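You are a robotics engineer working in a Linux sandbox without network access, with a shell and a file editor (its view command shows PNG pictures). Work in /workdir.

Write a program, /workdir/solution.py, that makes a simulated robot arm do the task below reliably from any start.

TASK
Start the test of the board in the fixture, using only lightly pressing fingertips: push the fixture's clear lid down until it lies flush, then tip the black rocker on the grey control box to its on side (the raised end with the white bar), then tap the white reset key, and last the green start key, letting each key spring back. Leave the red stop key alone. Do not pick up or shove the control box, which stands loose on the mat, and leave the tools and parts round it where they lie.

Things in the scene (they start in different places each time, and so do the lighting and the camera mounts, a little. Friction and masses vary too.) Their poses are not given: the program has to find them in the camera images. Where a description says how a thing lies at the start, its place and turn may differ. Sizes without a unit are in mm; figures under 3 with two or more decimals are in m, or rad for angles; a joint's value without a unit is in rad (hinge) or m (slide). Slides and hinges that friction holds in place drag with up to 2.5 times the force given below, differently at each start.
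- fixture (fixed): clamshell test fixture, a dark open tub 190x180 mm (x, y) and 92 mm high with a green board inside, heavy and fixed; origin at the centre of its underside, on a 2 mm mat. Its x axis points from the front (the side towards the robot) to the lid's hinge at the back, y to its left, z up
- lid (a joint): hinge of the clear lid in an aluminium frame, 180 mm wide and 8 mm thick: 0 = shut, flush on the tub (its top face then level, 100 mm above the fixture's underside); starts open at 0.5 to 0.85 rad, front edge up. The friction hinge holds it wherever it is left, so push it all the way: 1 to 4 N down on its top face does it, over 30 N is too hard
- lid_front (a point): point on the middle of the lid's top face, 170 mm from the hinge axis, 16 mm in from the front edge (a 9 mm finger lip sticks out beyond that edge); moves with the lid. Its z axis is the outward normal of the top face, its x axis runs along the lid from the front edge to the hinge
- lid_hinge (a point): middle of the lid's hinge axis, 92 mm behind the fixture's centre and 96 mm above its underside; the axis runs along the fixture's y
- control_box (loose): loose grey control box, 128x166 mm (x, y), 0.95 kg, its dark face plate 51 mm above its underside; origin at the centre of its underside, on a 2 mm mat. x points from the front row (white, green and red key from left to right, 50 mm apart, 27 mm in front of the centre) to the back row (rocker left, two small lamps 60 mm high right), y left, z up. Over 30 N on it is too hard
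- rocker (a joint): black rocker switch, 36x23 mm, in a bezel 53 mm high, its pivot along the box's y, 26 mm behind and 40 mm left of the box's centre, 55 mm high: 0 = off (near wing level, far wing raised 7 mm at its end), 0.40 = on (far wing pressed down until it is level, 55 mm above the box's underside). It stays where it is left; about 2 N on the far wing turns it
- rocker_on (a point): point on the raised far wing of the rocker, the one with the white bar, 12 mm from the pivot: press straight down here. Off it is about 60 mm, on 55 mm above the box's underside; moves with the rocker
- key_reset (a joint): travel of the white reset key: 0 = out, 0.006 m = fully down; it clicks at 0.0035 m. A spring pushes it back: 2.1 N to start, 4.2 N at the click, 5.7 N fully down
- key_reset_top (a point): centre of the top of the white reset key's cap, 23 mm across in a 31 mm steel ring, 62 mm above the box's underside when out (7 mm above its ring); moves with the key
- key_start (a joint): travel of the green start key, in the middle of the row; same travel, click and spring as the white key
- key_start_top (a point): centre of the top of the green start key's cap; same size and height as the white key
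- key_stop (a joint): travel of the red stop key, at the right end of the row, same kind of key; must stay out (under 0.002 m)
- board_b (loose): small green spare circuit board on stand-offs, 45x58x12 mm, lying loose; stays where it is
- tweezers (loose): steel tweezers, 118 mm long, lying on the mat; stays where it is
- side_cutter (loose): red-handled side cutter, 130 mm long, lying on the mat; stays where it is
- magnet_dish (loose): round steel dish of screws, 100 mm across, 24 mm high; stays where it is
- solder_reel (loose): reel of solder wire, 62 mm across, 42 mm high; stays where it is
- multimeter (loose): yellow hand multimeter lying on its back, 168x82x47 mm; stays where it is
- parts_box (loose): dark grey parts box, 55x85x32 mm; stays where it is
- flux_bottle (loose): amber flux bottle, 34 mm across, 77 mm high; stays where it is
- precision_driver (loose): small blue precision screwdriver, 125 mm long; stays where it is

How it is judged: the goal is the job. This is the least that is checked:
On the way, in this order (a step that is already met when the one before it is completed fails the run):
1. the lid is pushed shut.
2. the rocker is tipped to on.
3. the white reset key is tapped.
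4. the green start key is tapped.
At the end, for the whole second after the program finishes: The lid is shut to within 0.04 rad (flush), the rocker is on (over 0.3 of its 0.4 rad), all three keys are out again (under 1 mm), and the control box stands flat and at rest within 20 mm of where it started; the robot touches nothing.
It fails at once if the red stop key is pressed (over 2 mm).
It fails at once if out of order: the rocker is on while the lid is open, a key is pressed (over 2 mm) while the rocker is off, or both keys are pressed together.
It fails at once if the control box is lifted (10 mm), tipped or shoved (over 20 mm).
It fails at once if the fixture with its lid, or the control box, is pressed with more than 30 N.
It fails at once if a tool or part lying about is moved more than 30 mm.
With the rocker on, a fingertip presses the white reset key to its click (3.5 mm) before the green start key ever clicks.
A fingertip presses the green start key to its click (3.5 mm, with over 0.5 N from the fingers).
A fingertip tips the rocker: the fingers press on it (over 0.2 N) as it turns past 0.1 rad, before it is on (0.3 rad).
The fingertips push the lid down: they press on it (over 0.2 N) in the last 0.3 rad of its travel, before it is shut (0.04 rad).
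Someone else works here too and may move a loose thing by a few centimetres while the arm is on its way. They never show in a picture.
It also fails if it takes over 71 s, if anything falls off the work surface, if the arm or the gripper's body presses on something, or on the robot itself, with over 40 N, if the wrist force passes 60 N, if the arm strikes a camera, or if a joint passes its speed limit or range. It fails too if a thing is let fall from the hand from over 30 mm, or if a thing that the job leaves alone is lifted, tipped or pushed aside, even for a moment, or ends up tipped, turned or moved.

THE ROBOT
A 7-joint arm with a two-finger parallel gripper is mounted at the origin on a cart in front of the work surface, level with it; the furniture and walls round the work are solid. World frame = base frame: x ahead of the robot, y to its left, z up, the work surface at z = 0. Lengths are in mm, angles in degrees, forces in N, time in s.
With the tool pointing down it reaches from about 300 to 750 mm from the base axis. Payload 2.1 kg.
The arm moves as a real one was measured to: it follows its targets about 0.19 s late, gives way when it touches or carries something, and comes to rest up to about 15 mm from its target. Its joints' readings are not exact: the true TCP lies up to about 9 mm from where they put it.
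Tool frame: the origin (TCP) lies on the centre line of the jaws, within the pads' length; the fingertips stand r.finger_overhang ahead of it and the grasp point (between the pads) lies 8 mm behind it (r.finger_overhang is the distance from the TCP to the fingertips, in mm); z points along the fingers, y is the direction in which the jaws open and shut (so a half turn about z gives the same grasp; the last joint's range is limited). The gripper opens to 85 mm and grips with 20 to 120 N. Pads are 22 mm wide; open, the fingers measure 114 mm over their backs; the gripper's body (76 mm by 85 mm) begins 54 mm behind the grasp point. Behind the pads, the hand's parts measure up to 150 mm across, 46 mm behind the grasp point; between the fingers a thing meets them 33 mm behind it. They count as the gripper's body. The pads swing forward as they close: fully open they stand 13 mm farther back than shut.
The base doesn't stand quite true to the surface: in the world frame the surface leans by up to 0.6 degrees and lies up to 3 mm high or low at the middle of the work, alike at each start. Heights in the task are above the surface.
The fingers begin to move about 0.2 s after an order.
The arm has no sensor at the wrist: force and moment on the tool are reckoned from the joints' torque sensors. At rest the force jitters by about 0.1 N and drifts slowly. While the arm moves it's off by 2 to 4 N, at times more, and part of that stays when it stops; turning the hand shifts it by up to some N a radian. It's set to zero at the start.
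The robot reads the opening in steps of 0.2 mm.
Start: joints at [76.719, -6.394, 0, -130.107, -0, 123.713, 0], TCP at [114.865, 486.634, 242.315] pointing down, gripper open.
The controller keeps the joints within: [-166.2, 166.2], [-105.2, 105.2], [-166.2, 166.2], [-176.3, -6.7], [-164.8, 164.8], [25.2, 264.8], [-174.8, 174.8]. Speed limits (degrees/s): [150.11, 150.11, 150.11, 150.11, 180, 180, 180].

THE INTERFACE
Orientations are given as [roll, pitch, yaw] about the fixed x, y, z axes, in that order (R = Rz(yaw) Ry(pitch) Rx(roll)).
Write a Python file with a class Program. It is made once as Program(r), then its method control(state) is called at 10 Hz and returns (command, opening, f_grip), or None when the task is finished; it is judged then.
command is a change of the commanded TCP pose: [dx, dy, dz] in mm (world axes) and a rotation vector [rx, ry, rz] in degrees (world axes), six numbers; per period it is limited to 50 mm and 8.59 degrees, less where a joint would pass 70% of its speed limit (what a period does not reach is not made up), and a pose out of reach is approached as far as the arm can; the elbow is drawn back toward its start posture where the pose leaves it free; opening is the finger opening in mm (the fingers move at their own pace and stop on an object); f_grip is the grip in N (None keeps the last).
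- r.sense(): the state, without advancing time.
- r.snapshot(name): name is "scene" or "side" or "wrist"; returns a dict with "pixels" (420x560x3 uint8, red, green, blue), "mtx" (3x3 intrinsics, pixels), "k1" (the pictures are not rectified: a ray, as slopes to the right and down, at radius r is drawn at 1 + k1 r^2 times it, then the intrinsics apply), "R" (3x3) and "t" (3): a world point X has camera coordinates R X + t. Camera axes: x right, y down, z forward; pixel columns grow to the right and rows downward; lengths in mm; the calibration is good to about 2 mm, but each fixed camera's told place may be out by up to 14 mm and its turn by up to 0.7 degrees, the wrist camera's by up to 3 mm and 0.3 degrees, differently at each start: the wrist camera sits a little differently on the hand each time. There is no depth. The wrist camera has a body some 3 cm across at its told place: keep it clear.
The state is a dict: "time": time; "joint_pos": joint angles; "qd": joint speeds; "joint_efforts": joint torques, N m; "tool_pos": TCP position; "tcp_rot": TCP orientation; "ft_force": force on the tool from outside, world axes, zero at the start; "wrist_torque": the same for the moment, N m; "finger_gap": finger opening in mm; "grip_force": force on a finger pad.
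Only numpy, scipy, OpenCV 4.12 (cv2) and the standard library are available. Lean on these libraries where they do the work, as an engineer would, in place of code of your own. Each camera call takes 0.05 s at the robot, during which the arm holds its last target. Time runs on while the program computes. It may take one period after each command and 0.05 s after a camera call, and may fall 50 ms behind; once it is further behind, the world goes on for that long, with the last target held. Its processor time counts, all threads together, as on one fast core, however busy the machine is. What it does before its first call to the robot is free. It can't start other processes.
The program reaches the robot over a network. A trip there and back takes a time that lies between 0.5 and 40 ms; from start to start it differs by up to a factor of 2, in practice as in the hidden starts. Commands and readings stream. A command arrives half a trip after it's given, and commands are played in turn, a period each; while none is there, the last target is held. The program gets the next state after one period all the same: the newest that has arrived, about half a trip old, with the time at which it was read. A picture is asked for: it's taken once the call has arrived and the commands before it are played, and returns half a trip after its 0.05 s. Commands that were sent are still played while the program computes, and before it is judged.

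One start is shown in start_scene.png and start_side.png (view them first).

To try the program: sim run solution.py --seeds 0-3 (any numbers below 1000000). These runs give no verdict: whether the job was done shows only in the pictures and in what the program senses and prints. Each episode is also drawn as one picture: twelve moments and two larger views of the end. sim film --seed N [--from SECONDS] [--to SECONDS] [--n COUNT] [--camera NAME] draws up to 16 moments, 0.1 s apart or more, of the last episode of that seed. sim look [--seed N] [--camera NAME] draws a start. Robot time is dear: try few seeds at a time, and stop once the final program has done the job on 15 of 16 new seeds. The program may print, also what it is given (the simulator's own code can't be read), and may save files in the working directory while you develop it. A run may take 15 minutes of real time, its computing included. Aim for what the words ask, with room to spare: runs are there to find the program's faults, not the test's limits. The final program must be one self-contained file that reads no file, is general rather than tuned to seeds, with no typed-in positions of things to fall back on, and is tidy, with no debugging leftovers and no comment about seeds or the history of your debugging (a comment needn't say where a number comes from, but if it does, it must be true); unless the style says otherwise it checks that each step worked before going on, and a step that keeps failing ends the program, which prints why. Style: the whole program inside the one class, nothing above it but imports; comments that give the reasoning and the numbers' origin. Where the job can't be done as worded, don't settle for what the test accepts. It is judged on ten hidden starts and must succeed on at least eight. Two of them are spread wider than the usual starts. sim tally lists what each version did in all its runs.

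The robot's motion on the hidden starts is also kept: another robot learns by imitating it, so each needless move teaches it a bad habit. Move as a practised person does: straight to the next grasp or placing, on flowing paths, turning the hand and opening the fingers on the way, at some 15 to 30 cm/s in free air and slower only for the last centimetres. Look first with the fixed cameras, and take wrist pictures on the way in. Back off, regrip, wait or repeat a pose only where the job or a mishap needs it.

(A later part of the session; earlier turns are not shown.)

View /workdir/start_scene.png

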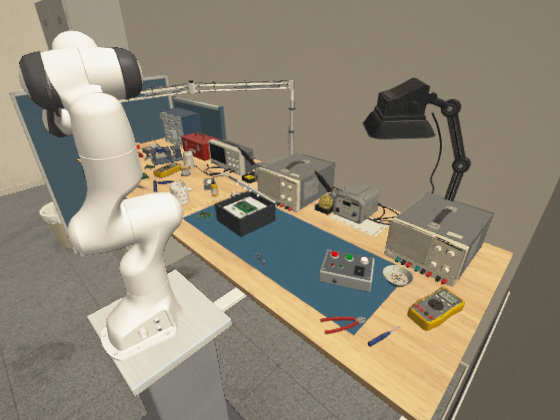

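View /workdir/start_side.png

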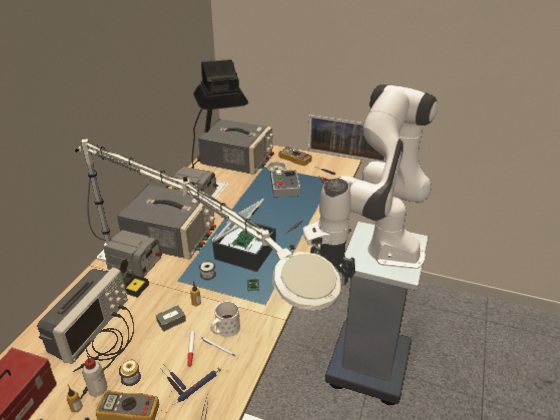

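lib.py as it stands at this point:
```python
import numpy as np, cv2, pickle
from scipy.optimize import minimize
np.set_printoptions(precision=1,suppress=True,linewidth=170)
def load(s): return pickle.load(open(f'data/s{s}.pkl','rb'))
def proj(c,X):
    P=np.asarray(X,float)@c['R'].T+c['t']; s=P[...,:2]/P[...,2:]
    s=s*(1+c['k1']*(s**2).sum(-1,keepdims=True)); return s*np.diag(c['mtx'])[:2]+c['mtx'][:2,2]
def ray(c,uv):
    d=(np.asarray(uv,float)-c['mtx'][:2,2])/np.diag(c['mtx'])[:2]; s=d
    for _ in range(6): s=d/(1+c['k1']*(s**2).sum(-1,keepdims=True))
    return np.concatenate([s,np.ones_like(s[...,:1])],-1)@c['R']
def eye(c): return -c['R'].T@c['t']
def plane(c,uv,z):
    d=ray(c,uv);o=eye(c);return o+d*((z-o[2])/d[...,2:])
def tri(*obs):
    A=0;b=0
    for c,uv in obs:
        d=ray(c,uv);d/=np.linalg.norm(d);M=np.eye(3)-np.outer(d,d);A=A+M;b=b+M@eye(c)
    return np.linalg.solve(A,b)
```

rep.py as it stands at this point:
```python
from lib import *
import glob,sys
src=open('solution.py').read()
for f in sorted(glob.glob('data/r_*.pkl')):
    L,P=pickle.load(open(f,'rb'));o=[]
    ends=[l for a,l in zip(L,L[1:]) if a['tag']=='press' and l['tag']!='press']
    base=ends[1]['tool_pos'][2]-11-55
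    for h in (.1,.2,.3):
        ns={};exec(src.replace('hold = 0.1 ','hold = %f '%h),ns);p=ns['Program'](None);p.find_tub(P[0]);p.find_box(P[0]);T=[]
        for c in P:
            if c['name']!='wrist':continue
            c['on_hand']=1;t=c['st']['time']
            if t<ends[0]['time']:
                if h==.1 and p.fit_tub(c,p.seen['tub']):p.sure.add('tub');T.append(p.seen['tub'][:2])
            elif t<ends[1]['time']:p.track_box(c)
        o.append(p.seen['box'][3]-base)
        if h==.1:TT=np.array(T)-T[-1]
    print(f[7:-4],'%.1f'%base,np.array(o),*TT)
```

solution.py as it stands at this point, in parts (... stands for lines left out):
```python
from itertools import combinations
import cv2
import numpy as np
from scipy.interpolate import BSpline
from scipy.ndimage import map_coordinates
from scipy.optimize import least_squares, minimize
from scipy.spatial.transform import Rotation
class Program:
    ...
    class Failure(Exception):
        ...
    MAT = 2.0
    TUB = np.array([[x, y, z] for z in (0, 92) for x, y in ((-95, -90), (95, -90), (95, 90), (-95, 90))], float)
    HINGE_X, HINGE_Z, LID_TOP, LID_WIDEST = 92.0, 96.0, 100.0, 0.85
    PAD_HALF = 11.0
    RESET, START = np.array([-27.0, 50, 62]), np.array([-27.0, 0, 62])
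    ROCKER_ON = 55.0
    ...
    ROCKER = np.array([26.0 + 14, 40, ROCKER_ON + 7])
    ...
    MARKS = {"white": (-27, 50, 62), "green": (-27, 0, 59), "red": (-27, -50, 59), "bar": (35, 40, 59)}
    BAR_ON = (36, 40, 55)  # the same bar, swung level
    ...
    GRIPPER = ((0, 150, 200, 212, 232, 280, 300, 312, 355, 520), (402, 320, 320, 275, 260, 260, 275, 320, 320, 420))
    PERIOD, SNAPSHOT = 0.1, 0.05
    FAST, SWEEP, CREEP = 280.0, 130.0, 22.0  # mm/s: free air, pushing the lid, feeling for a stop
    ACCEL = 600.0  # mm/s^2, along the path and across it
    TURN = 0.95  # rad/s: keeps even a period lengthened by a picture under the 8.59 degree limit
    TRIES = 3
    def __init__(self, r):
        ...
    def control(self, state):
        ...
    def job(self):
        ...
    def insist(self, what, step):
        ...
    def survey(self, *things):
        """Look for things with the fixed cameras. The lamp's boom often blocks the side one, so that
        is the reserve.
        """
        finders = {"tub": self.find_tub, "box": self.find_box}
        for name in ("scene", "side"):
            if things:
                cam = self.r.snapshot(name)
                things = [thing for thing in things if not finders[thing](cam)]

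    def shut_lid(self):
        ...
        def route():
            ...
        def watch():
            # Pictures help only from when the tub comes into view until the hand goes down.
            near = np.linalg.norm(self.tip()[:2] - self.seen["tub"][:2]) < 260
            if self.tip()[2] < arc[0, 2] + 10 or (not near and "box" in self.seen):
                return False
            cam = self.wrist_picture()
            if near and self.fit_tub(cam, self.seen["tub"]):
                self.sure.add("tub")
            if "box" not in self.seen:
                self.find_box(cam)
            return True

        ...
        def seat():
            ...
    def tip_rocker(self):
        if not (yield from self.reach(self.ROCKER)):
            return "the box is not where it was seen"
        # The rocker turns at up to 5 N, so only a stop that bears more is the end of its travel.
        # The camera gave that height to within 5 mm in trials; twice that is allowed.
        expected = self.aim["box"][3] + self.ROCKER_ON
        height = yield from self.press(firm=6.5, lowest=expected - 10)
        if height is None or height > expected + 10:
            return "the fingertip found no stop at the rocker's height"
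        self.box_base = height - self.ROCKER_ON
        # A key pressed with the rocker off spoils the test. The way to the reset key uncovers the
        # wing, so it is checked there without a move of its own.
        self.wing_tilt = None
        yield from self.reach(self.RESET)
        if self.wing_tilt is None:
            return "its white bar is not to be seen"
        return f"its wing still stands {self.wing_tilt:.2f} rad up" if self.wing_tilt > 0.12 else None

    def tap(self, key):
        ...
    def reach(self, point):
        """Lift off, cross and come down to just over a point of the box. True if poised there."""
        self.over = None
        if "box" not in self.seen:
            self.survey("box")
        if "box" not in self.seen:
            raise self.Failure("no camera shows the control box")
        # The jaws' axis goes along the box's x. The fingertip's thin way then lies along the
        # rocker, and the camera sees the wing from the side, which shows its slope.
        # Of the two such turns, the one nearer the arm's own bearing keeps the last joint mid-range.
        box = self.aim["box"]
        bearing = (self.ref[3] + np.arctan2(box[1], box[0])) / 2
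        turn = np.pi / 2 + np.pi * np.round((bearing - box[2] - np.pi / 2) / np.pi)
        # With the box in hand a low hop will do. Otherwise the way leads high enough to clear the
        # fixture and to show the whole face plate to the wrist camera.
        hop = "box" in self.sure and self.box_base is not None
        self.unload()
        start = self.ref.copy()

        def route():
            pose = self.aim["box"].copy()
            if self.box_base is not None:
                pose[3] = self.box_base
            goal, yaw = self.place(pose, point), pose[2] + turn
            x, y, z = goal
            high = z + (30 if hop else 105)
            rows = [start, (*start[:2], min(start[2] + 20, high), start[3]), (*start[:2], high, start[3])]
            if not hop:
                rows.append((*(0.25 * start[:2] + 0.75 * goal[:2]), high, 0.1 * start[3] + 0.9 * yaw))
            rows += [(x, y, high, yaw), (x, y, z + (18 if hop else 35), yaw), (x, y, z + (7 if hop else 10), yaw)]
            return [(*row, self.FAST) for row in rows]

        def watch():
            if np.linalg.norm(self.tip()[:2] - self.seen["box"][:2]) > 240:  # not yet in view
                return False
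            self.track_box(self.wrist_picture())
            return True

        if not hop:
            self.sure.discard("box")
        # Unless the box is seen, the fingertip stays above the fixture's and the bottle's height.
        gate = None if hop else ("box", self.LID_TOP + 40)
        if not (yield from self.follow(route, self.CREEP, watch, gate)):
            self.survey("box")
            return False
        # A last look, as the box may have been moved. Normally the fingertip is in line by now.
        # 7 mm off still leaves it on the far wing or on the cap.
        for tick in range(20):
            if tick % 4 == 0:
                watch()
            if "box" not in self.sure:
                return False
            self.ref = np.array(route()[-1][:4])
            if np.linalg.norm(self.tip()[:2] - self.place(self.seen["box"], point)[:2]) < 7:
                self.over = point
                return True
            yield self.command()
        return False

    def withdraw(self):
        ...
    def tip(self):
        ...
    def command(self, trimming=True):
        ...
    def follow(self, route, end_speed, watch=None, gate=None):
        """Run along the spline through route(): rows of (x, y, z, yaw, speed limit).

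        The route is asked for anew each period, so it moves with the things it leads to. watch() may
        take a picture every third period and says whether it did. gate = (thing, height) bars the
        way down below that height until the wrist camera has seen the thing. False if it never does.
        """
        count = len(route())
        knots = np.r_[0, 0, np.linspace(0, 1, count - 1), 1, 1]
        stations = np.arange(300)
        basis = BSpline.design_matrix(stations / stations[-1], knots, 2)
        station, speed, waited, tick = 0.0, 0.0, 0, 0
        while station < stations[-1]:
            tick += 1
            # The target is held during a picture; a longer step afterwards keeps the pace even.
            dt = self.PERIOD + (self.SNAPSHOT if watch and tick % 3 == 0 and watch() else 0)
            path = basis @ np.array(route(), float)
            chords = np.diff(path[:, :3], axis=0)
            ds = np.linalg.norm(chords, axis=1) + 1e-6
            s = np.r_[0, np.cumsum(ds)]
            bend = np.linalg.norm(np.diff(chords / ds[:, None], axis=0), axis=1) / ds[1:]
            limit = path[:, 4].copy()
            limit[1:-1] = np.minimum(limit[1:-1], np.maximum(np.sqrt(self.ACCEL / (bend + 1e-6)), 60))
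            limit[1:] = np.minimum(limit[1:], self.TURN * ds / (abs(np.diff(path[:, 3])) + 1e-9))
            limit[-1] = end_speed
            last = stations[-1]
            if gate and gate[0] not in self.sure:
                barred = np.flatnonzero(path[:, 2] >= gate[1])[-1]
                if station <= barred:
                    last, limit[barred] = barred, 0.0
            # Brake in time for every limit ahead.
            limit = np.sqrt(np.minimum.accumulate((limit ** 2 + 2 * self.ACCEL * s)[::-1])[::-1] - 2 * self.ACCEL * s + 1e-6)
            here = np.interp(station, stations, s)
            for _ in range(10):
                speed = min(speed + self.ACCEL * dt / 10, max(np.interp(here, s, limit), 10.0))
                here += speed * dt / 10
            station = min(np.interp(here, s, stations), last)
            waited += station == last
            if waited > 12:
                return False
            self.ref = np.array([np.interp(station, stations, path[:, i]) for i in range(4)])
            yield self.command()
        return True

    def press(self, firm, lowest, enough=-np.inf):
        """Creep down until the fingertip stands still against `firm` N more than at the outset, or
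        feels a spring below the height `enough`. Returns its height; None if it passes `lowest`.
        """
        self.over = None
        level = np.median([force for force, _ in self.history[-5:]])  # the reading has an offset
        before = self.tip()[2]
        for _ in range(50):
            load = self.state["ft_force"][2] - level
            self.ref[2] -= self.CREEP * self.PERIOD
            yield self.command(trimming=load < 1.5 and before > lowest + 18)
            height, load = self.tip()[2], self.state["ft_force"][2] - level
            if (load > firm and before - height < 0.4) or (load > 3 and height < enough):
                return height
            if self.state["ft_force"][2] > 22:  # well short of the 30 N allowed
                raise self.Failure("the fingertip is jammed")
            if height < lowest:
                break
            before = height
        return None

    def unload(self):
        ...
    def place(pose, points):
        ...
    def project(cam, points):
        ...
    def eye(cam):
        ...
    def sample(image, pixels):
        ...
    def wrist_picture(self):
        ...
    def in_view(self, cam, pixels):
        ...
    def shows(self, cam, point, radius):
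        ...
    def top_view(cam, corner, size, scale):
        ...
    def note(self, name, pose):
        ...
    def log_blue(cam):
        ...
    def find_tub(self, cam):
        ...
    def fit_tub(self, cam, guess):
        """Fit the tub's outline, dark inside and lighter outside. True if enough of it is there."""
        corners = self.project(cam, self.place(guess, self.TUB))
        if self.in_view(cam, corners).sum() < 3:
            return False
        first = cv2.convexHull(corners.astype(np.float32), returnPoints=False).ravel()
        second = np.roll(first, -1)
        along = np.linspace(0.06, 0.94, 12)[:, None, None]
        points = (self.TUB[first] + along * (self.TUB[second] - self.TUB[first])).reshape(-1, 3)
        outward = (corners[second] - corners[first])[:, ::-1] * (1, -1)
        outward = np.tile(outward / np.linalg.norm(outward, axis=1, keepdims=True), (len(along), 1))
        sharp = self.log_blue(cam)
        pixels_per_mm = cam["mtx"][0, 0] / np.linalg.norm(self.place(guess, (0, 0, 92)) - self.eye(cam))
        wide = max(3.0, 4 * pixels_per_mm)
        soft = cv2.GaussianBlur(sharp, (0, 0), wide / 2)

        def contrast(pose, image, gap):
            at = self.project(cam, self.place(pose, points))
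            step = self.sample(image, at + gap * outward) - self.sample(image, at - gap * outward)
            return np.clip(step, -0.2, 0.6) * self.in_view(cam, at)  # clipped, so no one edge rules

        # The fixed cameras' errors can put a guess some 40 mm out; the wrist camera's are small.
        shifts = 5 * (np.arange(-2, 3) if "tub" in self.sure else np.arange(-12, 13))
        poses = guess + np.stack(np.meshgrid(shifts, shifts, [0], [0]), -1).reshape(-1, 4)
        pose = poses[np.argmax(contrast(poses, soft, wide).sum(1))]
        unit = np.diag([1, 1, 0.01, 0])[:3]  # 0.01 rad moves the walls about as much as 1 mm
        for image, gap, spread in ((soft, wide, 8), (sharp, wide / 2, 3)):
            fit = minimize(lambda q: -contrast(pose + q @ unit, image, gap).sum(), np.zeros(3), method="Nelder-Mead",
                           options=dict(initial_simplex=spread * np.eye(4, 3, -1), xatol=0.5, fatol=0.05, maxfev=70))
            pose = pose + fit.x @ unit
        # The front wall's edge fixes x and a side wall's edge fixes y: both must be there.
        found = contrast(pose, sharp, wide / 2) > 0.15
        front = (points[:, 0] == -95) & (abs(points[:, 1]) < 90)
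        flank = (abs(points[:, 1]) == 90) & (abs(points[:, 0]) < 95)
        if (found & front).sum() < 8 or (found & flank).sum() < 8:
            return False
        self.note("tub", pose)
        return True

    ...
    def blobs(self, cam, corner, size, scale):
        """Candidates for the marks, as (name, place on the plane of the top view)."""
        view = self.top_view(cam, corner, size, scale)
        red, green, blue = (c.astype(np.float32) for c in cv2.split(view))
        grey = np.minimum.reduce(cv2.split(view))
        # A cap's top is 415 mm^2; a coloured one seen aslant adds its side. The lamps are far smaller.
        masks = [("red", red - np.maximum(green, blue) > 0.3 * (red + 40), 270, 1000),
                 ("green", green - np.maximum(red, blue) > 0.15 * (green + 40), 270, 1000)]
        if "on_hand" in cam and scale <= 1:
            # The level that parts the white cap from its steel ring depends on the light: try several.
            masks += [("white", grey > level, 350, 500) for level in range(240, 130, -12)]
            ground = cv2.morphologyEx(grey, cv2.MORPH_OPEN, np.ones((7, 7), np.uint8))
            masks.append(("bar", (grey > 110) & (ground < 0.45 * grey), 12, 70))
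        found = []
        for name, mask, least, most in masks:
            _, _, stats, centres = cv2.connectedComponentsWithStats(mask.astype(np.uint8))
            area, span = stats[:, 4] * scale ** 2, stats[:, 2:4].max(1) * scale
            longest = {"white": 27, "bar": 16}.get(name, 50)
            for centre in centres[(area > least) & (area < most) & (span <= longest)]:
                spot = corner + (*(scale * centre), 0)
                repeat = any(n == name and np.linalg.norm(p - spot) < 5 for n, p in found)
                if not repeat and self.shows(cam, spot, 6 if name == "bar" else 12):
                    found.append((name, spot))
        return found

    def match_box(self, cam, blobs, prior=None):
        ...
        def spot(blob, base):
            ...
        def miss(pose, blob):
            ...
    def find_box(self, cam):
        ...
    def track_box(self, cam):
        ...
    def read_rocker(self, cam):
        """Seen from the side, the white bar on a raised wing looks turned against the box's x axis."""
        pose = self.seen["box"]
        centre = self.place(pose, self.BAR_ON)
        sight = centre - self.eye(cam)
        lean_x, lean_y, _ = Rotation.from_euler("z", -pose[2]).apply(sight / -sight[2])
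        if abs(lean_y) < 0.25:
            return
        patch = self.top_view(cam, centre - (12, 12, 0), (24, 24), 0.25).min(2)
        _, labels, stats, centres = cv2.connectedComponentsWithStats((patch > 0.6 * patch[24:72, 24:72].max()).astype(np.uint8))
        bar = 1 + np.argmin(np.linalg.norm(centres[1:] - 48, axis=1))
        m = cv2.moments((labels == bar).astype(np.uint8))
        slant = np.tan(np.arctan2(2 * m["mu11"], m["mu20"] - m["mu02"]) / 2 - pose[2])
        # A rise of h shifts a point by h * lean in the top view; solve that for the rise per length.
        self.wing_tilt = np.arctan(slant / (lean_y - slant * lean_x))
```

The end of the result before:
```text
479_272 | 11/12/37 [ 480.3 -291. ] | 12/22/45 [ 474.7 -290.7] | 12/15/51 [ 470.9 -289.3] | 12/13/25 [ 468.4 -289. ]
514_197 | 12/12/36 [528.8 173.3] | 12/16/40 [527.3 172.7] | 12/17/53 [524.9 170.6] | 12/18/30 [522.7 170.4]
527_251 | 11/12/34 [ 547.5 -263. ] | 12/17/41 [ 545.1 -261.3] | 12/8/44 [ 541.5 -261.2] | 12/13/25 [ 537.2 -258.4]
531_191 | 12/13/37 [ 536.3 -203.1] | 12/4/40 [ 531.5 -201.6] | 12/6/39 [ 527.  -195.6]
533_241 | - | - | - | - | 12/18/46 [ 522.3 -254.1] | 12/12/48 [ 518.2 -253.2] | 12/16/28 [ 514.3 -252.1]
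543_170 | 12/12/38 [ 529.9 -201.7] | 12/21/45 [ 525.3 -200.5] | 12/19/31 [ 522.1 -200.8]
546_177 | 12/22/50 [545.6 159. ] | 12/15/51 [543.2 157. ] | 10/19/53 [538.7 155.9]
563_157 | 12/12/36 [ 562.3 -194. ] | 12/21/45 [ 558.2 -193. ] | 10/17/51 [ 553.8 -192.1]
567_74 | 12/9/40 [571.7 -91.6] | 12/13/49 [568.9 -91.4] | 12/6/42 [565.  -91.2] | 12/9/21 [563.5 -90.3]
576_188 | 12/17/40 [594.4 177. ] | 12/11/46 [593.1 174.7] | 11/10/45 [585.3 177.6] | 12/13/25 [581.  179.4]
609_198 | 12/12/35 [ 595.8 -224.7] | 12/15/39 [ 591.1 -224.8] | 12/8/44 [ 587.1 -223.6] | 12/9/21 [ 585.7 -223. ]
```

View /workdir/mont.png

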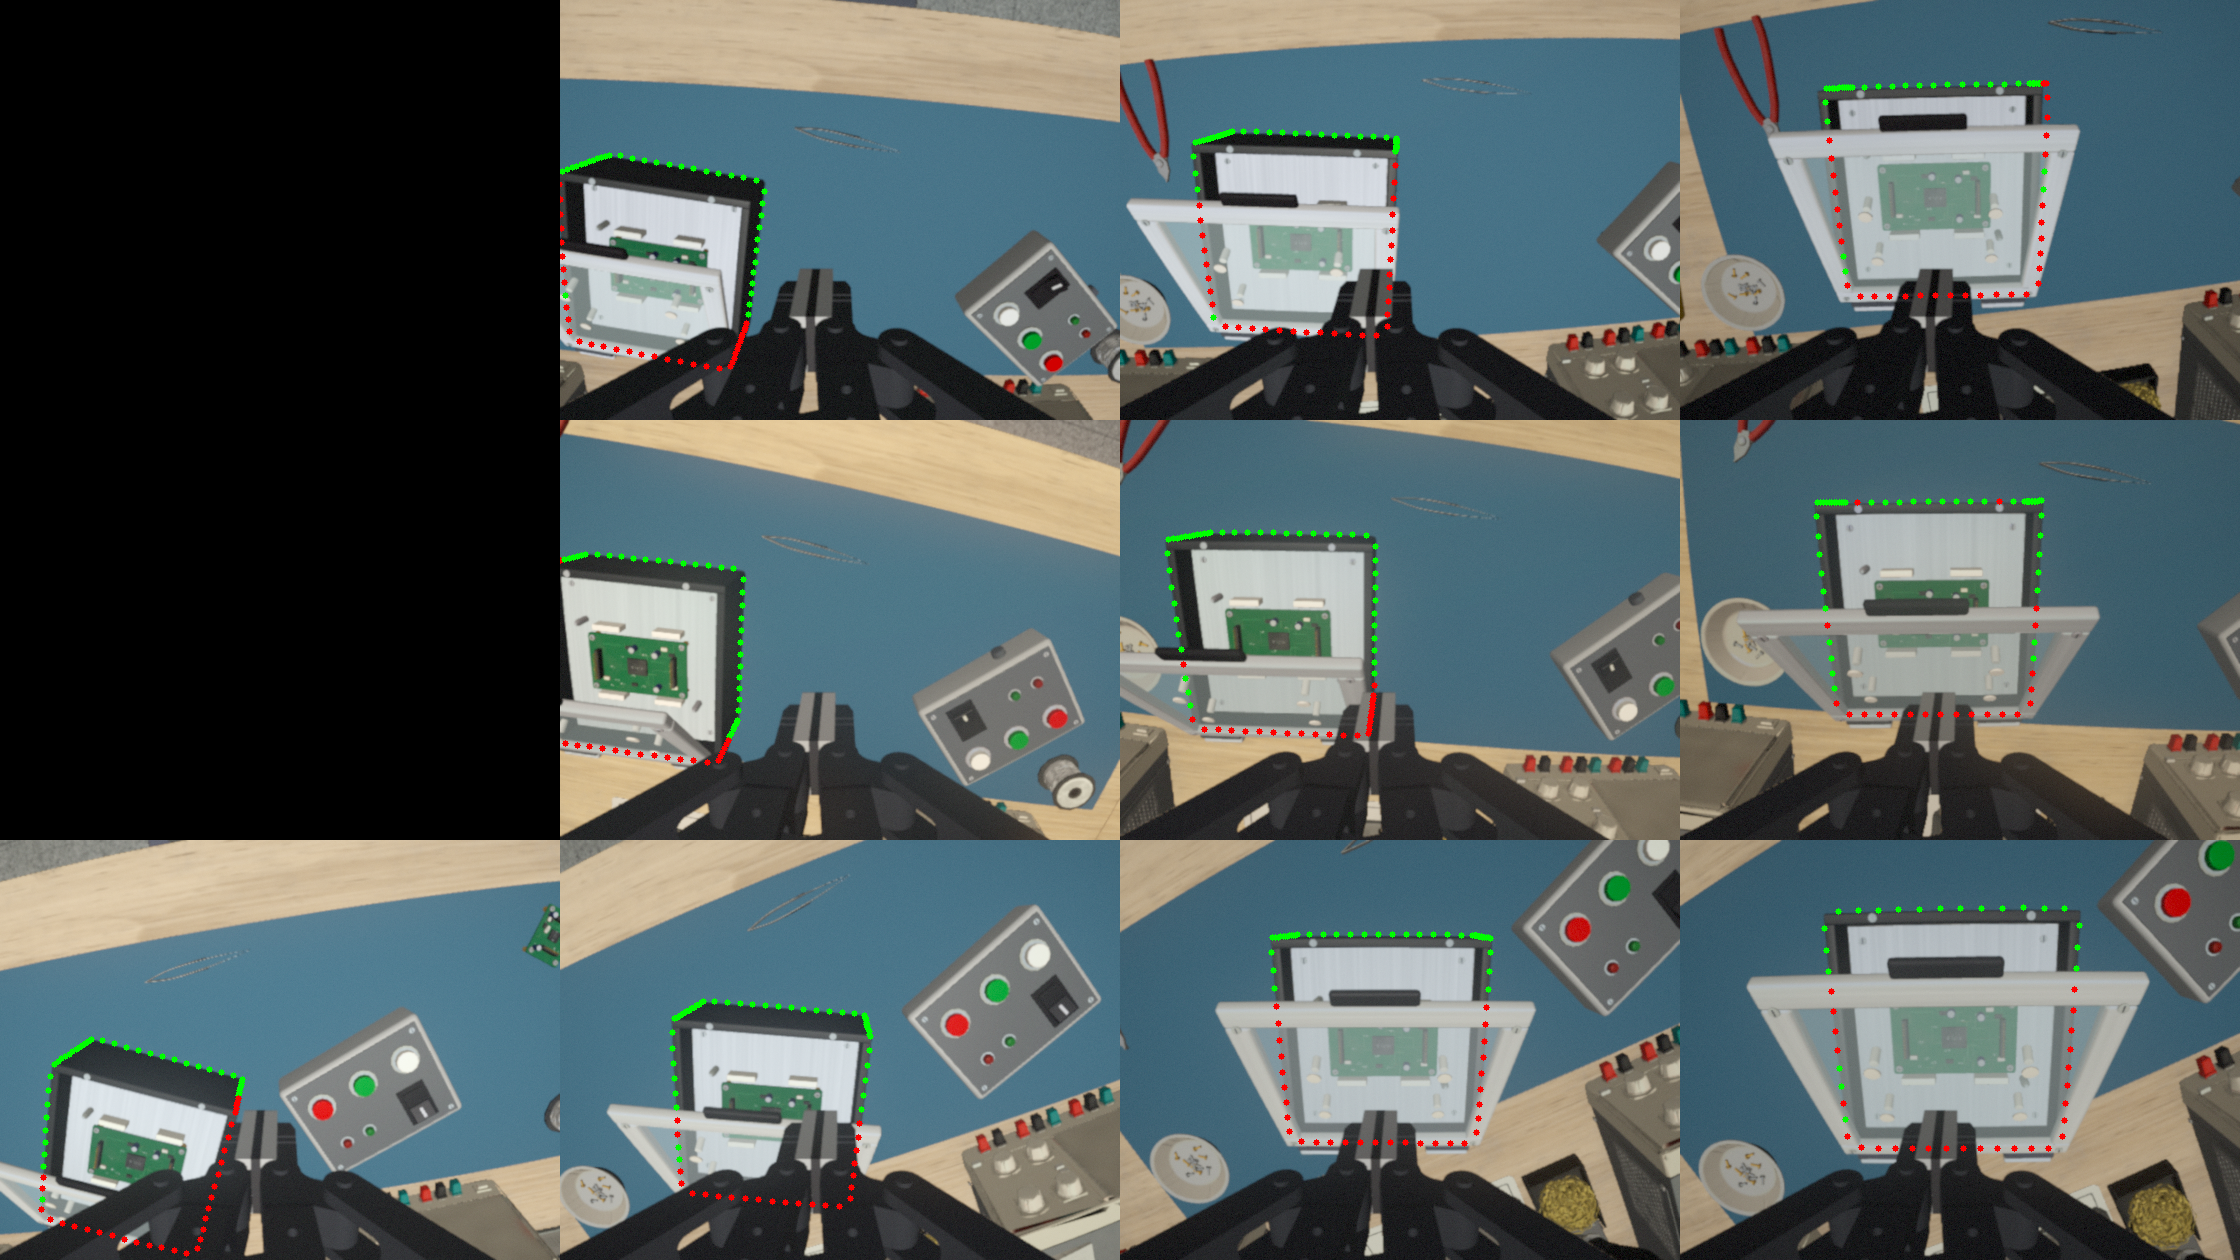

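```bash
cd /workdir; python3 - <<'E'
s=open('solution.py').read()
def rep(a,b):
    global s
    assert s.count(a)==1,a
    s=s.replace(a,b)
rep("""        # The front wall's edge fixes x and a side wall's edge fixes y: both must be there.
""","""        # The front wall's edge fixes x, which matters most. A little of the side walls' edges has to
        # do for y: from above, a low lid hides the rest.
""")
rep("(found & flank).sum() < 8","(found & flank).sum() < 3")
rep('self.seen["tub"][:2]) < 260','self.seen["tub"][:2]) < 280')
rep('''        """Look for things with the fixed cameras. The lamp's boom often blocks the side one, so that
        is the reserve.
        """''','''        """Look with the fixed cameras. The lamp's boom often blocks the side one: it is the reserve."""''')
rep("# With the box in hand a low hop will do.","# With the box seen and felt, a low hop will do.")
rep('''        # With the box seen and felt, a low hop will do. Otherwise the way leads high enough to clear the
        # fixture and''','''        # With the box seen and felt, a low hop will do. Otherwise the way leads high enough to clear
        # the fixture and''')
rep('''            limit = np.sqrt(np.minimum.accumulate((limit ** 2 + 2 * self.ACCEL * s)[::-1])[::-1] - 2 * self.ACCEL * s + 1e-6)
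''','''            braking = 2 * self.ACCEL * s
            limit = np.sqrt(np.minimum.accumulate((limit ** 2 + braking)[::-1])[::-1] - braking + 1e-6)
''')
rep('''        _, labels, stats, centres = cv2.connectedComponentsWithStats((patch > 0.6 * patch[24:72, 24:72].max()).astype(np.uint8))
''','''        bright = patch > 0.6 * patch[24:72, 24:72].max()
        _, labels, _, centres = cv2.connectedComponentsWithStats(bright.astype(np.uint8))
''')
rep('''        return f"its wing still stands''','''        # On means under 0.1 rad of slope; in trials a wing that was on read 0.04 at most.
        return f"its wing still stands''')
rep("self.wing_tilt > 0.12","self.wing_tilt > 0.1")
rep('''            load = self.state["ft_force"][2] - level
            self.ref[2] -= self.CREEP * self.PERIOD
            yield self.command(trimming=load < 1.5 and before > lowest + 18)''','''            self.ref[2] -= self.CREEP * self.PERIOD
            # No trimming in or close to contact: it would only build up a sideways push.
            yield self.command(trimming=load < 1.5 and before > lowest + 18)''')
rep("        before = self.tip()[2]\n","        before, load = self.tip()[2], 0.0\n")
open('solution.py','w').write(s)
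E
sed -n 1,345p solution.py; awk 'length>120' solution.py
```

```text
from itertools import combinations

import cv2
import numpy as np
from scipy.interpolate import BSpline
from scipy.ndimage import map_coordinates
from scipy.optimize import least_squares, minimize
from scipy.spatial.transform import Rotation


class Program:
    """Shut the fixture's lid, tip the rocker, tap reset, tap start.

    The shut fingers, pointing down, serve as one fingertip. The fixed cameras give the rough
    places and wrist pictures on the way in correct them. Wrist pictures share the joint readings'
    error, so that error drops out. Every push ends by feel, not at a planned height.

    Units are mm, s, N and rad. The pose of a thing is (x, y, yaw, height of its underside).
    The job is one generator that yields a command per period.
    """

    class Failure(Exception):
        """A step has failed for good; the message says why."""

    # From the task's description. Points are in their thing's own frame.
    MAT = 2.0
    TUB = np.array([[x, y, z] for z in (0, 92) for x, y in ((-95, -90), (95, -90), (95, 90), (-95, 90))], float)
    HINGE_X, HINGE_Z, LID_TOP, LID_WIDEST = 92.0, 96.0, 100.0, 0.85
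    PAD_HALF = 11.0
    RESET, START = np.array([-27.0, 50, 62]), np.array([-27.0, 0, 62])
    ROCKER_ON = 55.0
    # The fingertip is some 15 mm thick. Centred 14 mm past the pivot (2 mm past rocker_on) it
    # covers the wing's raised end and stays well off the near wing, which has to rise.
    ROCKER = np.array([26.0 + 14, 40, ROCKER_ON + 7])

    # Marks by which the box is known: the centres of their blobs. A coloured cap's blob takes in
    # its side, hence the lower height. The bar's x (rocker off) was measured in wrist pictures.
    MARKS = {"white": (-27, 50, 62), "green": (-27, 0, 59), "red": (-27, -50, 59), "bar": (35, 40, 59)}
    BAR_ON = (36, 40, 55)  # the same bar, swung level
    # Upper outline of the shut gripper in wrist pictures (columns, rows), read off them, with
    # some 10 pixels to spare for the camera's seat.
    GRIPPER = ((0, 150, 200, 212, 232, 280, 300, 312, 355, 520), (402, 320, 320, 275, 260, 260, 275, 320, 320, 420))

    PERIOD, SNAPSHOT = 0.1, 0.05
    FAST, SWEEP, CREEP = 280.0, 130.0, 22.0  # mm/s: free air, pushing the lid, feeling for a stop
    ACCEL = 600.0  # mm/s^2, along the path and across it
    TURN = 0.95  # rad/s: keeps even a period lengthened by a picture under the 8.59 degree limit
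    TRIES = 3

    def __init__(self, r):
        self.r = r
        self.script = self.job()
        self.state = None
        self.ref = self.sent = None  # fingertip (x, y, z, yaw): where it should be, and as commanded
        self.trim = np.zeros(2)  # added to the command against joint friction
        self.history = []  # (vertical force, reference) of each period
        self.seen, self.aim = {}, {}  # poses as last seen, and eased towards that for steering
        self.sure = set()  # the things whose pose the wrist camera vouches for
        self.wing_tilt = None  # slope of the rocker's far wing as last seen: 0.4 off, 0 on
        self.box_base = None  # height of the box's underside, once it is known by touch
        self.over = None  # the point of the box that the fingertip is poised over

    def control(self, state):
        self.state = state
        return next(self.script, None)

    # ---------------------------------------------------------------- the job

    def job(self):
        self.ref = np.append(self.tip(), np.radians(self.state["tcp_rot"][2]))
        self.sent = self.ref.copy()
        try:
            self.survey("tub", "box")  # a box hidden by the open lid may still turn up on the way
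            yield from self.shut_lid()
            yield from self.insist("tipping the rocker", self.tip_rocker)
            yield from self.insist("tapping the reset key", lambda: self.tap(self.RESET))
            yield from self.insist("tapping the start key", lambda: self.tap(self.START))
            print("Done: lid shut, rocker on, reset and start tapped.")
        except self.Failure as why:
            print("Stopped:", why)
        if self.history:
            yield from self.withdraw()

    def insist(self, what, step):
        """Run a step, which returns a complaint or None, until it works or the tries are used up."""
        for _ in range(self.TRIES):
            complaint = yield from step()
            if not complaint:
                return
            print(f"{what}: {complaint}")
        raise self.Failure(f"{what} failed {self.TRIES} times, last because {complaint}")

    def survey(self, *things):
        """Look with the fixed cameras. The lamp's boom often blocks the side one: it is the reserve."""
        finders = {"tub": self.find_tub, "box": self.find_box}
        for name in ("scene", "side"):
            if things:
                cam = self.r.snapshot(name)
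                things = [thing for thing in things if not finders[thing](cam)]

    def shut_lid(self):
        """Pass over the lid's lip, then come down the lid's own arc, so the finger need not slide."""
        if "tub" not in self.seen:
            raise self.Failure("neither fixed camera shows the fixture")
        # The arc starts at the widest opening and so meets the lid wherever it stands. The pads'
        # front edge does the pushing, 160 mm from the hinge: 26 mm in from the lid's edge.
        radius = 160.0
        angles = np.linspace(self.LID_WIDEST, 0.08, 6)
        arc = np.column_stack([self.HINGE_X - radius * np.cos(angles) + self.PAD_HALF, 0 * angles,
                               self.LID_TOP + radius * np.sin(angles)])
        above = arc[0] + (0, 0, 60)  # 280 mm high; the lip, 195 mm from the hinge, reaches 246 mm
        start = self.ref.copy()

        def route():
            pose = self.aim["tub"]
            top = np.append(self.place(pose, above), pose[2])
            cruise = [np.append(start[:2] + f * (top[:2] - start[:2]), [top[2], start[3] + g * (top[3] - start[3])])
                      for f, g in ((0.35, 0.4), (0.8, 0.95))]
            return ([(*p, self.FAST) for p in (start, *cruise, top)]
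                    + [(*p, pose[2], self.SWEEP) for p in self.place(pose, arc)])

        def watch():
            # Pictures help only from when the tub comes into view until the hand goes down.
            near = np.linalg.norm(self.tip()[:2] - self.seen["tub"][:2]) < 280
            if self.tip()[2] < arc[0, 2] + 10 or (not near and "box" in self.seen):
                return False
            cam = self.wrist_picture()
            if near and self.fit_tub(cam, self.seen["tub"]):
                self.sure.add("tub")
            if "box" not in self.seen:
                self.find_box(cam)
            return True

        if not (yield from self.follow(route, self.CREEP, watch, ("tub", above[2] - 15))):
            raise self.Failure("the wrist camera does not show the fixture where it was first seen")

        def seat():
            # The level is taken while the lid drags, so a stop is a force above the drag, whatever
            # that is. The stop must lie where a flush lid does, within the readings' 9 mm.
            flush = self.MAT + self.LID_TOP
            height = yield from self.press(firm=4.0, lowest=flush - 15)
            if height is None:
                raise self.Failure("the fingertip met no lid")
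            return f"it stops {height - flush:.0f} mm high" if height > flush + 9 else None

        yield from self.insist("shutting the lid", seat)

    def tip_rocker(self):
        if not (yield from self.reach(self.ROCKER)):
            return "the box is not where it was seen"
        # The rocker turns at up to 5 N, so only a stop that bears more is the end of its travel.
        # The camera gave that height to within 5 mm in trials; twice that is allowed.
        expected = self.aim["box"][3] + self.ROCKER_ON
        height = yield from self.press(firm=6.5, lowest=expected - 10)
        if height is None or height > expected + 10:
            return "the fingertip found no stop at the rocker's height"
        self.box_base = height - self.ROCKER_ON
        # A key pressed with the rocker off spoils the test. The way to the reset key uncovers the
        # wing, so it is checked there without a move of its own.
        self.wing_tilt = None
        yield from self.reach(self.RESET)
        if self.wing_tilt is None:
            return "its white bar is not to be seen"
        # On means under 0.1 rad of slope; in trials a wing that was on read 0.04 at most.
        return f"its wing still stands {self.wing_tilt:.2f} rad up" if self.wing_tilt > 0.1 else None

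    def tap(self, key):
        if self.over is not key and not (yield from self.reach(key)):
            return "the box is not where it was seen"
        # The key clicks at 3.5 mm and 4.2 N and bottoms at 6 mm and 5.7 N. Turning back at 5 mm
        # lets the lagging arm come to rest about at the bottom.
        top = self.box_base + key[2]
        height = yield from self.press(firm=7.5, lowest=top - 10, enough=top - 5)
        if height is None:
            return "the fingertip met no key"
        return f"it went down only {top - height:.1f} mm" if top - height < 4 else None

    def reach(self, point):
        """Lift off, cross and come down to just over a point of the box. True if poised there."""
        self.over = None
        if "box" not in self.seen:
            self.survey("box")
        if "box" not in self.seen:
            raise self.Failure("no camera shows the control box")
        # The jaws' axis goes along the box's x. The fingertip's thin way then lies along the
        # rocker, and the camera sees the wing from the side, which shows its slope.
        # Of the two such turns, the one nearer the arm's own bearing keeps the last joint mid-range.
        box = self.aim["box"]
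        bearing = (self.ref[3] + np.arctan2(box[1], box[0])) / 2
        turn = np.pi / 2 + np.pi * np.round((bearing - box[2] - np.pi / 2) / np.pi)
        # With the box seen and felt, a low hop will do. Otherwise the way leads high enough to clear
        # the fixture and to show the whole face plate to the wrist camera.
        hop = "box" in self.sure and self.box_base is not None
        self.unload()
        start = self.ref.copy()

        def route():
            pose = self.aim["box"].copy()
            if self.box_base is not None:
                pose[3] = self.box_base
            goal, yaw = self.place(pose, point), pose[2] + turn
            x, y, z = goal
            high = z + (30 if hop else 105)
            rows = [start, (*start[:2], min(start[2] + 20, high), start[3]), (*start[:2], high, start[3])]
            if not hop:
                rows.append((*(0.25 * start[:2] + 0.75 * goal[:2]), high, 0.1 * start[3] + 0.9 * yaw))
            rows += [(x, y, high, yaw), (x, y, z + (18 if hop else 35), yaw), (x, y, z + (7 if hop else 10), yaw)]
            return [(*row, self.FAST) for row in rows]

        def watch():
            if np.linalg.norm(self.tip()[:2] - self.seen["box"][:2]) > 240:  # not yet in view
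                return False
            self.track_box(self.wrist_picture())
            return True

        if not hop:
            self.sure.discard("box")
        # Unless the box is seen, the fingertip stays above the fixture's and the bottle's height.
        gate = None if hop else ("box", self.LID_TOP + 40)
        if not (yield from self.follow(route, self.CREEP, watch, gate)):
            self.survey("box")
            return False
        # A last look, as the box may have been moved. Normally the fingertip is in line by now.
        # 7 mm off still leaves it on the far wing or on the cap.
        for tick in range(20):
            if tick % 4 == 0:
                watch()
            if "box" not in self.sure:
                return False
            self.ref = np.array(route()[-1][:4])
            if np.linalg.norm(self.tip()[:2] - self.place(self.seen["box"], point)[:2]) < 7:
                self.over = point
                return True
            yield self.command()
        return False

    def withdraw(self):
        """Rise clear, which lets the last key spring back, and see that the arm has followed."""
        self.unload()
        start = self.ref.copy()
        yield from self.follow(lambda: [(*start + (0, 0, dz, 0), self.FAST) for dz in (0, 30, 60)], 0.0)
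        for _ in range(10):
            if self.tip()[2] > start[2] + 30:
                return
            yield self.command()

    # ---------------------------------------------------------------- motion

    def tip(self):
        hand = Rotation.from_euler("xyz", self.state["tcp_rot"], degrees=True)
        return self.state["tool_pos"] + hand.apply([0, 0, self.r.finger_overhang])

    def command(self, trimming=True):
        """This period's command towards self.ref, with the fingers shut."""
        self.history.append((self.state["ft_force"][2], self.ref.copy()))
        # A new sighting is taken up over a few periods, so that the path bends without a jerk.
        for name, pose in self.seen.items():
            most = (10, 10, 0.04, 3)
            self.aim[name] += np.clip(0.45 * (pose - self.aim[name]), np.negative(most), most)
        if trimming:
            # Friction leaves the arm some mm beside its target. The miss is integrated only on the
            # way straight down, against the reference of three periods ago (the lag seen in trials);
            # elsewhere it is mostly lag. In trials a sinking arm needed its target 2 to 10 mm
            # farther from the base, so the trim is led to 5 mm outward as the descent begins.
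            past = self.history[-4:][0][1]
            sinking = self.ref[2] < past[2] + 0.1
            if sinking and np.linalg.norm(self.ref[:2] - self.history[-5:][0][1][:2]) < 8:
                self.trim = np.clip(self.trim + 0.2 * (past[:2] - self.tip()[:2]), -15, 15)
            else:
                self.trim += 0.5 * (5 * sinking * self.ref[:2] / np.linalg.norm(self.ref[:2]) - self.trim)
        step = self.ref + (*self.trim, 0, 0) - self.sent
        step /= max(1.0, np.linalg.norm(step[:3]) / 48, abs(step[3]) / 0.145)  # inside a period's limits
        self.sent += step
        return [*step[:3], 0.0, 0.0, np.degrees(step[3])], 0.0, 20.0

    def follow(self, route, end_speed, watch=None, gate=None):
        """Run along the spline through route(): rows of (x, y, z, yaw, speed limit).

        The route is asked for anew each period, so it moves with the things it leads to. watch() may
        take a picture every third period and says whether it did. gate = (thing, height) bars the
        way down below that height until the wrist camera has seen the thing. False if it never does.
        """
        count = len(route())
        knots = np.r_[0, 0, np.linspace(0, 1, count - 1), 1, 1]
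        stations = np.arange(300)
        basis = BSpline.design_matrix(stations / stations[-1], knots, 2)
        station, speed, waited, tick = 0.0, 0.0, 0, 0
        while station < stations[-1]:
            tick += 1
            # The target is held during a picture; a longer step afterwards keeps the pace even.
            dt = self.PERIOD + (self.SNAPSHOT if watch and tick % 3 == 0 and watch() else 0)
            path = basis @ np.array(route(), float)
            chords = np.diff(path[:, :3], axis=0)
            ds = np.linalg.norm(chords, axis=1) + 1e-6
            s = np.r_[0, np.cumsum(ds)]
            bend = np.linalg.norm(np.diff(chords / ds[:, None], axis=0), axis=1) / ds[1:]
            limit = path[:, 4].copy()
            limit[1:-1] = np.minimum(limit[1:-1], np.maximum(np.sqrt(self.ACCEL / (bend + 1e-6)), 60))
            limit[1:] = np.minimum(limit[1:], self.TURN * ds / (abs(np.diff(path[:, 3])) + 1e-9))
            limit[-1] = end_speed
            last = stations[-1]
            if gate and gate[0] not in self.sure:
                barred = np.flatnonzero(path[:, 2] >= gate[1])[-1]
                if station <= barred:
                    last, limit[barred] = barred, 0.0
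            # Brake in time for every limit ahead.
            braking = 2 * self.ACCEL * s
            limit = np.sqrt(np.minimum.accumulate((limit ** 2 + braking)[::-1])[::-1] - braking + 1e-6)
            here = np.interp(station, stations, s)
            for _ in range(10):
                speed = min(speed + self.ACCEL * dt / 10, max(np.interp(here, s, limit), 10.0))
                here += speed * dt / 10
            station = min(np.interp(here, s, stations), last)
            waited += station == last
            if waited > 12:
                return False
            self.ref = np.array([np.interp(station, stations, path[:, i]) for i in range(4)])
            yield self.command()
        return True

    def press(self, firm, lowest, enough=-np.inf):
        """Creep down until the fingertip stands still against `firm` N more than at the outset, or
        feels a spring below the height `enough`. Returns its height; None if it passes `lowest`.
        """
        self.over = None
        level = np.median([force for force, _ in self.history[-5:]])  # the reading has an offset
        before, load = self.tip()[2], 0.0
        for _ in range(50):
            self.ref[2] -= self.CREEP * self.PERIOD
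            # No trimming in or close to contact: it would only build up a sideways push.
            yield self.command(trimming=load < 1.5 and before > lowest + 18)
            height, load = self.tip()[2], self.state["ft_force"][2] - level
            if (load > firm and before - height < 0.4) or (load > 3 and height < enough):
                return height
            if self.state["ft_force"][2] > 22:  # well short of the 30 N allowed
                raise self.Failure("the fingertip is jammed")
            if height < lowest:
                break
            before = height
        return None

    def unload(self):
        """Take the force off. The arm gives about 1 mm per N, so a push leaves its target too low."""
        self.ref[2] = max(self.ref[2], self.tip()[2])
```

```bash
cd /workdir; python3 - <<'E'
s=open('solution.py').read()
def rep(a,b):
    global s
    assert s.count(a)==1,a
    s=s.replace(a,b)
rep("HINGE_X, HINGE_Z, LID_TOP, LID_WIDEST = 92.0, 96.0, 100.0, 0.85","HINGE_X, LID_TOP, LID_WIDEST = 92.0, 100.0, 0.85")
rep("Every push ends by feel, not at a planned height.","The last millimetres of every push go by feel.")
rep("firm=6.5","firm=7.5")
open('solution.py','w').write(s)
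E
cat > rate.py <<'E'
from lib import *
import glob
from solution import Program
bad=[]
for f in sorted(glob.glob('data/r_*.pkl')):
    L,P=pickle.load(open(f,'rb'));p=Program(None);b=L[-1]['seen']['box'];o=[]
    for c in P:
        if c['name']!='wrist' or c['st']['tool_pos'][2]>200:continue
        c['on_hand']=1;bl=p.blobs(c,p.place(b,(0,0,62))-(190,190,0),(380,380),1.);t=''
        for n,m in p.MARKS.items():
            q=p.place(b,m)
            if p.shows(c,q,15):
                ok=any(k==n and np.linalg.norm((s-q)[:2])<7 for k,s in bl);t+=n[0] if ok else n[0].upper()
                if not ok and c['st']['tool_pos'][2]<150:bad.append(c['pixels'][...,::-1])
        if t:o.append(t)
    print(f[7:-4],*o)
if bad:cv2.imwrite('mont.png',np.hstack(bad[:4]))
print(len(bad))
E
python3 rate.py
```

```text
479_272 r wgrb wgb wgb w w w w w b b b wb wb
514_197 wgrb wgrb wgrb wgr wgr Wgr gb grb gb gb gb gr r
527_251 wb wg w w w w b b b wb wb
531_191 b wg w w w w b b b wb wb
533_241 B WGRb Wgrb wgrb Wgr gr Wgr grb grb gb gb Wgr Wgr gr Wgr grb grb gb gb grb r
543_170 WGRB wgr wgr wgr wgr wgr wgr wgb gb gb gb gr r
546_177 rb wgrb wgb w w w wb b b wb wb
563_157 wgb wgrb wgr wgr wgr wgr grb grb gb gb grb r
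567_74 r gr wgrb wgb wgb w w w w b b b wb wb
576_188 r wgrB wgB w w w w wb b b wb wb
609_198 B wgrb wgrb wgr wgr wgr wgr gb gb gb gb gr r
6
```

View /workdir/mont.png

```bash
cd /workdir; python3 - <<'E'
from lib import *
from solution import Program
for f in ('533_241','514_197','531_191','576_188'):
    L,P=pickle.load(open(f'data/r_{f}.pkl','rb'));p=Program(None);b=L[-1]['seen']['box']
    c=[c for c in P if c['name']=='wrist' and c['st']['tool_pos'][2]<100][0]
    g=p.top_view(c,p.place(b,(-27,50,62))-(30,30,0),(60,60),1.).min(2);o=[]
    for l in range(250,130,-5):
        n,lab,st,ce=cv2.connectedComponentsWithStats((g>l).astype(np.uint8));k=lab[30,30]
        if k:o.append('%d:%d/%d'%(l,st[k,4],st[k,2:4].max()))
    print(f,*o)
E
```

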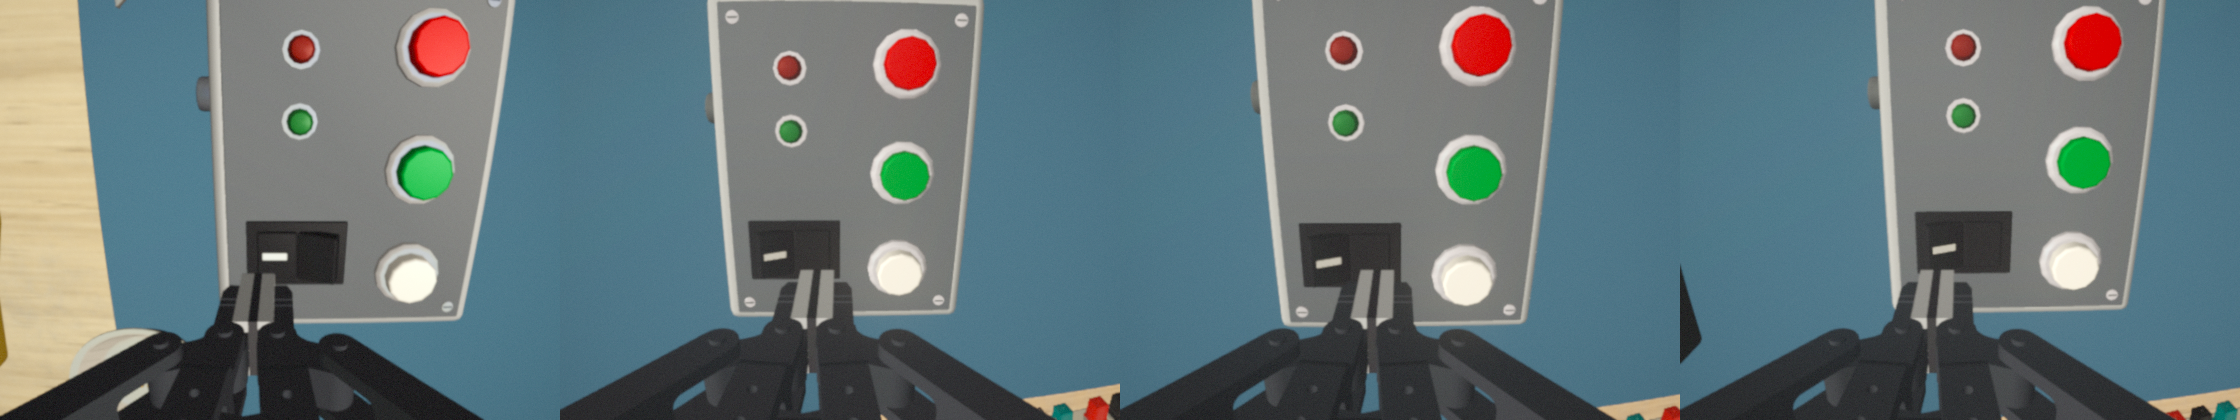

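```text
533_241 220:268/20 215:329/21 210:341/21 205:362/22 200:453/28 195:505/29 190:532/29 185:559/29 180:571/30 175:583/30 170:598/30 165:606/30 160:624/31 155:635/31 150:650/31 145:659/31 140:674/31 135:680/31
514_197 235:182/19 230:296/20 225:310/20 220:318/20 215:324/20 210:330/21 205:339/22 200:381/27 195:407/28 190:440/28 185:460/28 180:481/29 175:499/29 170:515/29 165:528/29 160:546/29 155:560/29 150:576/29 145:587/30 140:605/30 135:617/31
531_191 245:280/20 240:323/20 235:331/20 230:338/22 225:353/22 220:363/22 215:371/22 210:375/22 205:379/22 200:427/29 195:517/30 190:544/30 185:562/31 180:581/31 175:596/31 170:605/31 165:616/31 160:625/31 155:633/32 150:644/32 145:652/32 140:665/32 135:680/32
576_188 230:322/21 225:338/21 220:345/21 215:349/21 210:355/21 205:364/21 200:366/21 195:370/22 190:459/29 185:536/29 180:552/29 175:570/29 170:587/29 165:596/30 160:612/30 155:625/31 150:632/31 145:649/31 140:672/31 135:1025/43
```

```bash
cd /workdir; python3 - <<'E'
s=open('solution.py').read()
def rep(a,b):
    global s
    assert s.count(a)==1,a
    s=s.replace(a,b)
rep('''            masks += [("white", grey > level, 350, 500) for level in range(240, 130, -12)]''','''            # The bright top alone measures 320 to 375 mm^2 in wrist pictures.
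            masks += [("white", grey > level, 290, 480) for level in range(245, 130, -10)]''')
rep("# A cap's top is 415 mm^2; a coloured one seen aslant adds its side.","# A 23 mm cap is 415 mm^2; seen aslant it adds its side.")
open('solution.py','w').write(s)
E
python3 rate.py; sed -i 's/hold = 0.1 /hold = 0.25 /; s/in (.1,.2,.3)/in (.1,.25)/' rep.py; python3 rep.py | cut -c1-32;  sim run solution.py --seeds 100-107
```

```text
479_272 r wgrb wgb wgb w w w w w b b b wb wb
514_197 wgrb wgrb wgrb wgr wgr wgr gb grb gb gb gb gr r
527_251 wb wg w w w w b b b wb wb
531_191 b wg w w w w b b b wb wb
533_241 B WGRb wgrb wgrb wgr gr wgr grb grb gb gb wgr wgr gr wgr grb grb gb gb grb r
543_170 WGRB wgr wgr wgr wgr wgr wgr wgb gb gb gb gr r
546_177 rb wgrb wgb w w w wb b b wb wb
563_157 wgb wgrb wgr wgr wgr wgr grb grb gb gb grb r
567_74 r gr wgrb wgb wgb w w w w b b b wb wb
576_188 r wgrB wgB w w w w wb b b wb wb
609_198 B wgrb wgrb wgr wgr wgr wgr gb gb gb gb gr r
0
479_272 2.1 [2.1 1.5] [11.9 -2. 
514_197 5.3 [-2.8 -2.5] [6.1 2.8
527_251 2.1 [-0.8 -0.5] [10.2 -4
531_191 1.3 [4.1 2.8] [ 9.6 -1.9
533_241 2.7 [-0.9  0. ] [ 8.1 -2
543_170 1.0 [-4.  -3.8] [ 7.7 -0
546_177 3.7 [2.6 2.1] [6.8 3. ] 
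563_157 1.9 [-0.8 -1. ] [ 8.5 -1
567_74 1.4 [2.4 1.9] [ 8.2 -1.3]
576_188 4.7 [2.8 0.9] [13.4 -2.4
609_198 0.9 [-1.4 -1.2] [10.1 -1
seed 100: ran (16.21 s)
  peaks (forces smoothed over 0.04 s; joint_speed as a share of its limit): {'wrist_N': 10.55, 'joint_speed': 0.43}
  printed:
    Done: lid shut, rocker on, reset and start tapped.
seed 101: ran (19.28 s)
  peaks (forces smoothed over 0.04 s; joint_speed as a share of its limit): {'wrist_N': 10.73, 'joint_speed': 0.32}
  printed:
    Done: lid shut, rocker on, reset and start tapped.
seed 102: ran (15.96 s)
  peaks (forces smoothed over 0.04 s; joint_speed as a share of its limit): {'wrist_N': 13.54, 'joint_speed': 0.49}
  printed:
    Done: lid shut, rocker on, reset and start tapped.
seed 103: ran (17.21 s)
  peaks (forces smoothed over 0.04 s; joint_speed as a share of its limit): {'wrist_N': 10.73, 'joint_speed': 0.3}
  printed:
    Done: lid shut, rocker on, reset and start tapped.
seed 104: ran (16.11 s)
  peaks (forces smoothed over 0.04 s; joint_speed as a share of its limit): {'wrist_N': 11.78, 'joint_speed': 0.24}
  printed:
    Done: lid shut, rocker on, reset and start tapped.
seed 105: ran (15.56 s)
  peaks (forces smoothed over 0.04 s; joint_speed as a share of its limit): {'wrist_N': 13.1, 'joint_speed': 0.35}
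  printed:
    Done: lid shut, rocker on, reset and start tapped.
seed 106: ran (16.07 s)
  peaks (forces smoothed over 0.04 s; joint_speed as a share of its limit): {'wrist_N': 11.38, 'joint_speed': 0.27}
  printed:
    Done: lid shut, rocker on, reset and start tapped.
seed 107: ran (17.07 s)
  peaks (forces smoothed over 0.04 s; joint_speed as a share of its limit): {'wrist_N': 12.44, 'joint_speed': 0.28}
  printed:
    Done: lid shut, rocker on, reset and start tapped.
seed 100 drawn, picture: /workdir/pics/film_45_100.png
seed 101 drawn, picture: /workdir/pics/film_45_101.png
seed 102 drawn, picture: /workdir/pics/film_45_102.png
seed 103 drawn, picture: /workdir/pics/film_45_103.png
seed 104 drawn, picture: /workdir/pics/film_45_104.png
seed 105 drawn, picture: /workdir/pics/film_45_105.png
seed 106 drawn, picture: /workdir/pics/film_45_106.png
seed 107 drawn, picture: /workdir/pics/film_45_107.png
8 run
```

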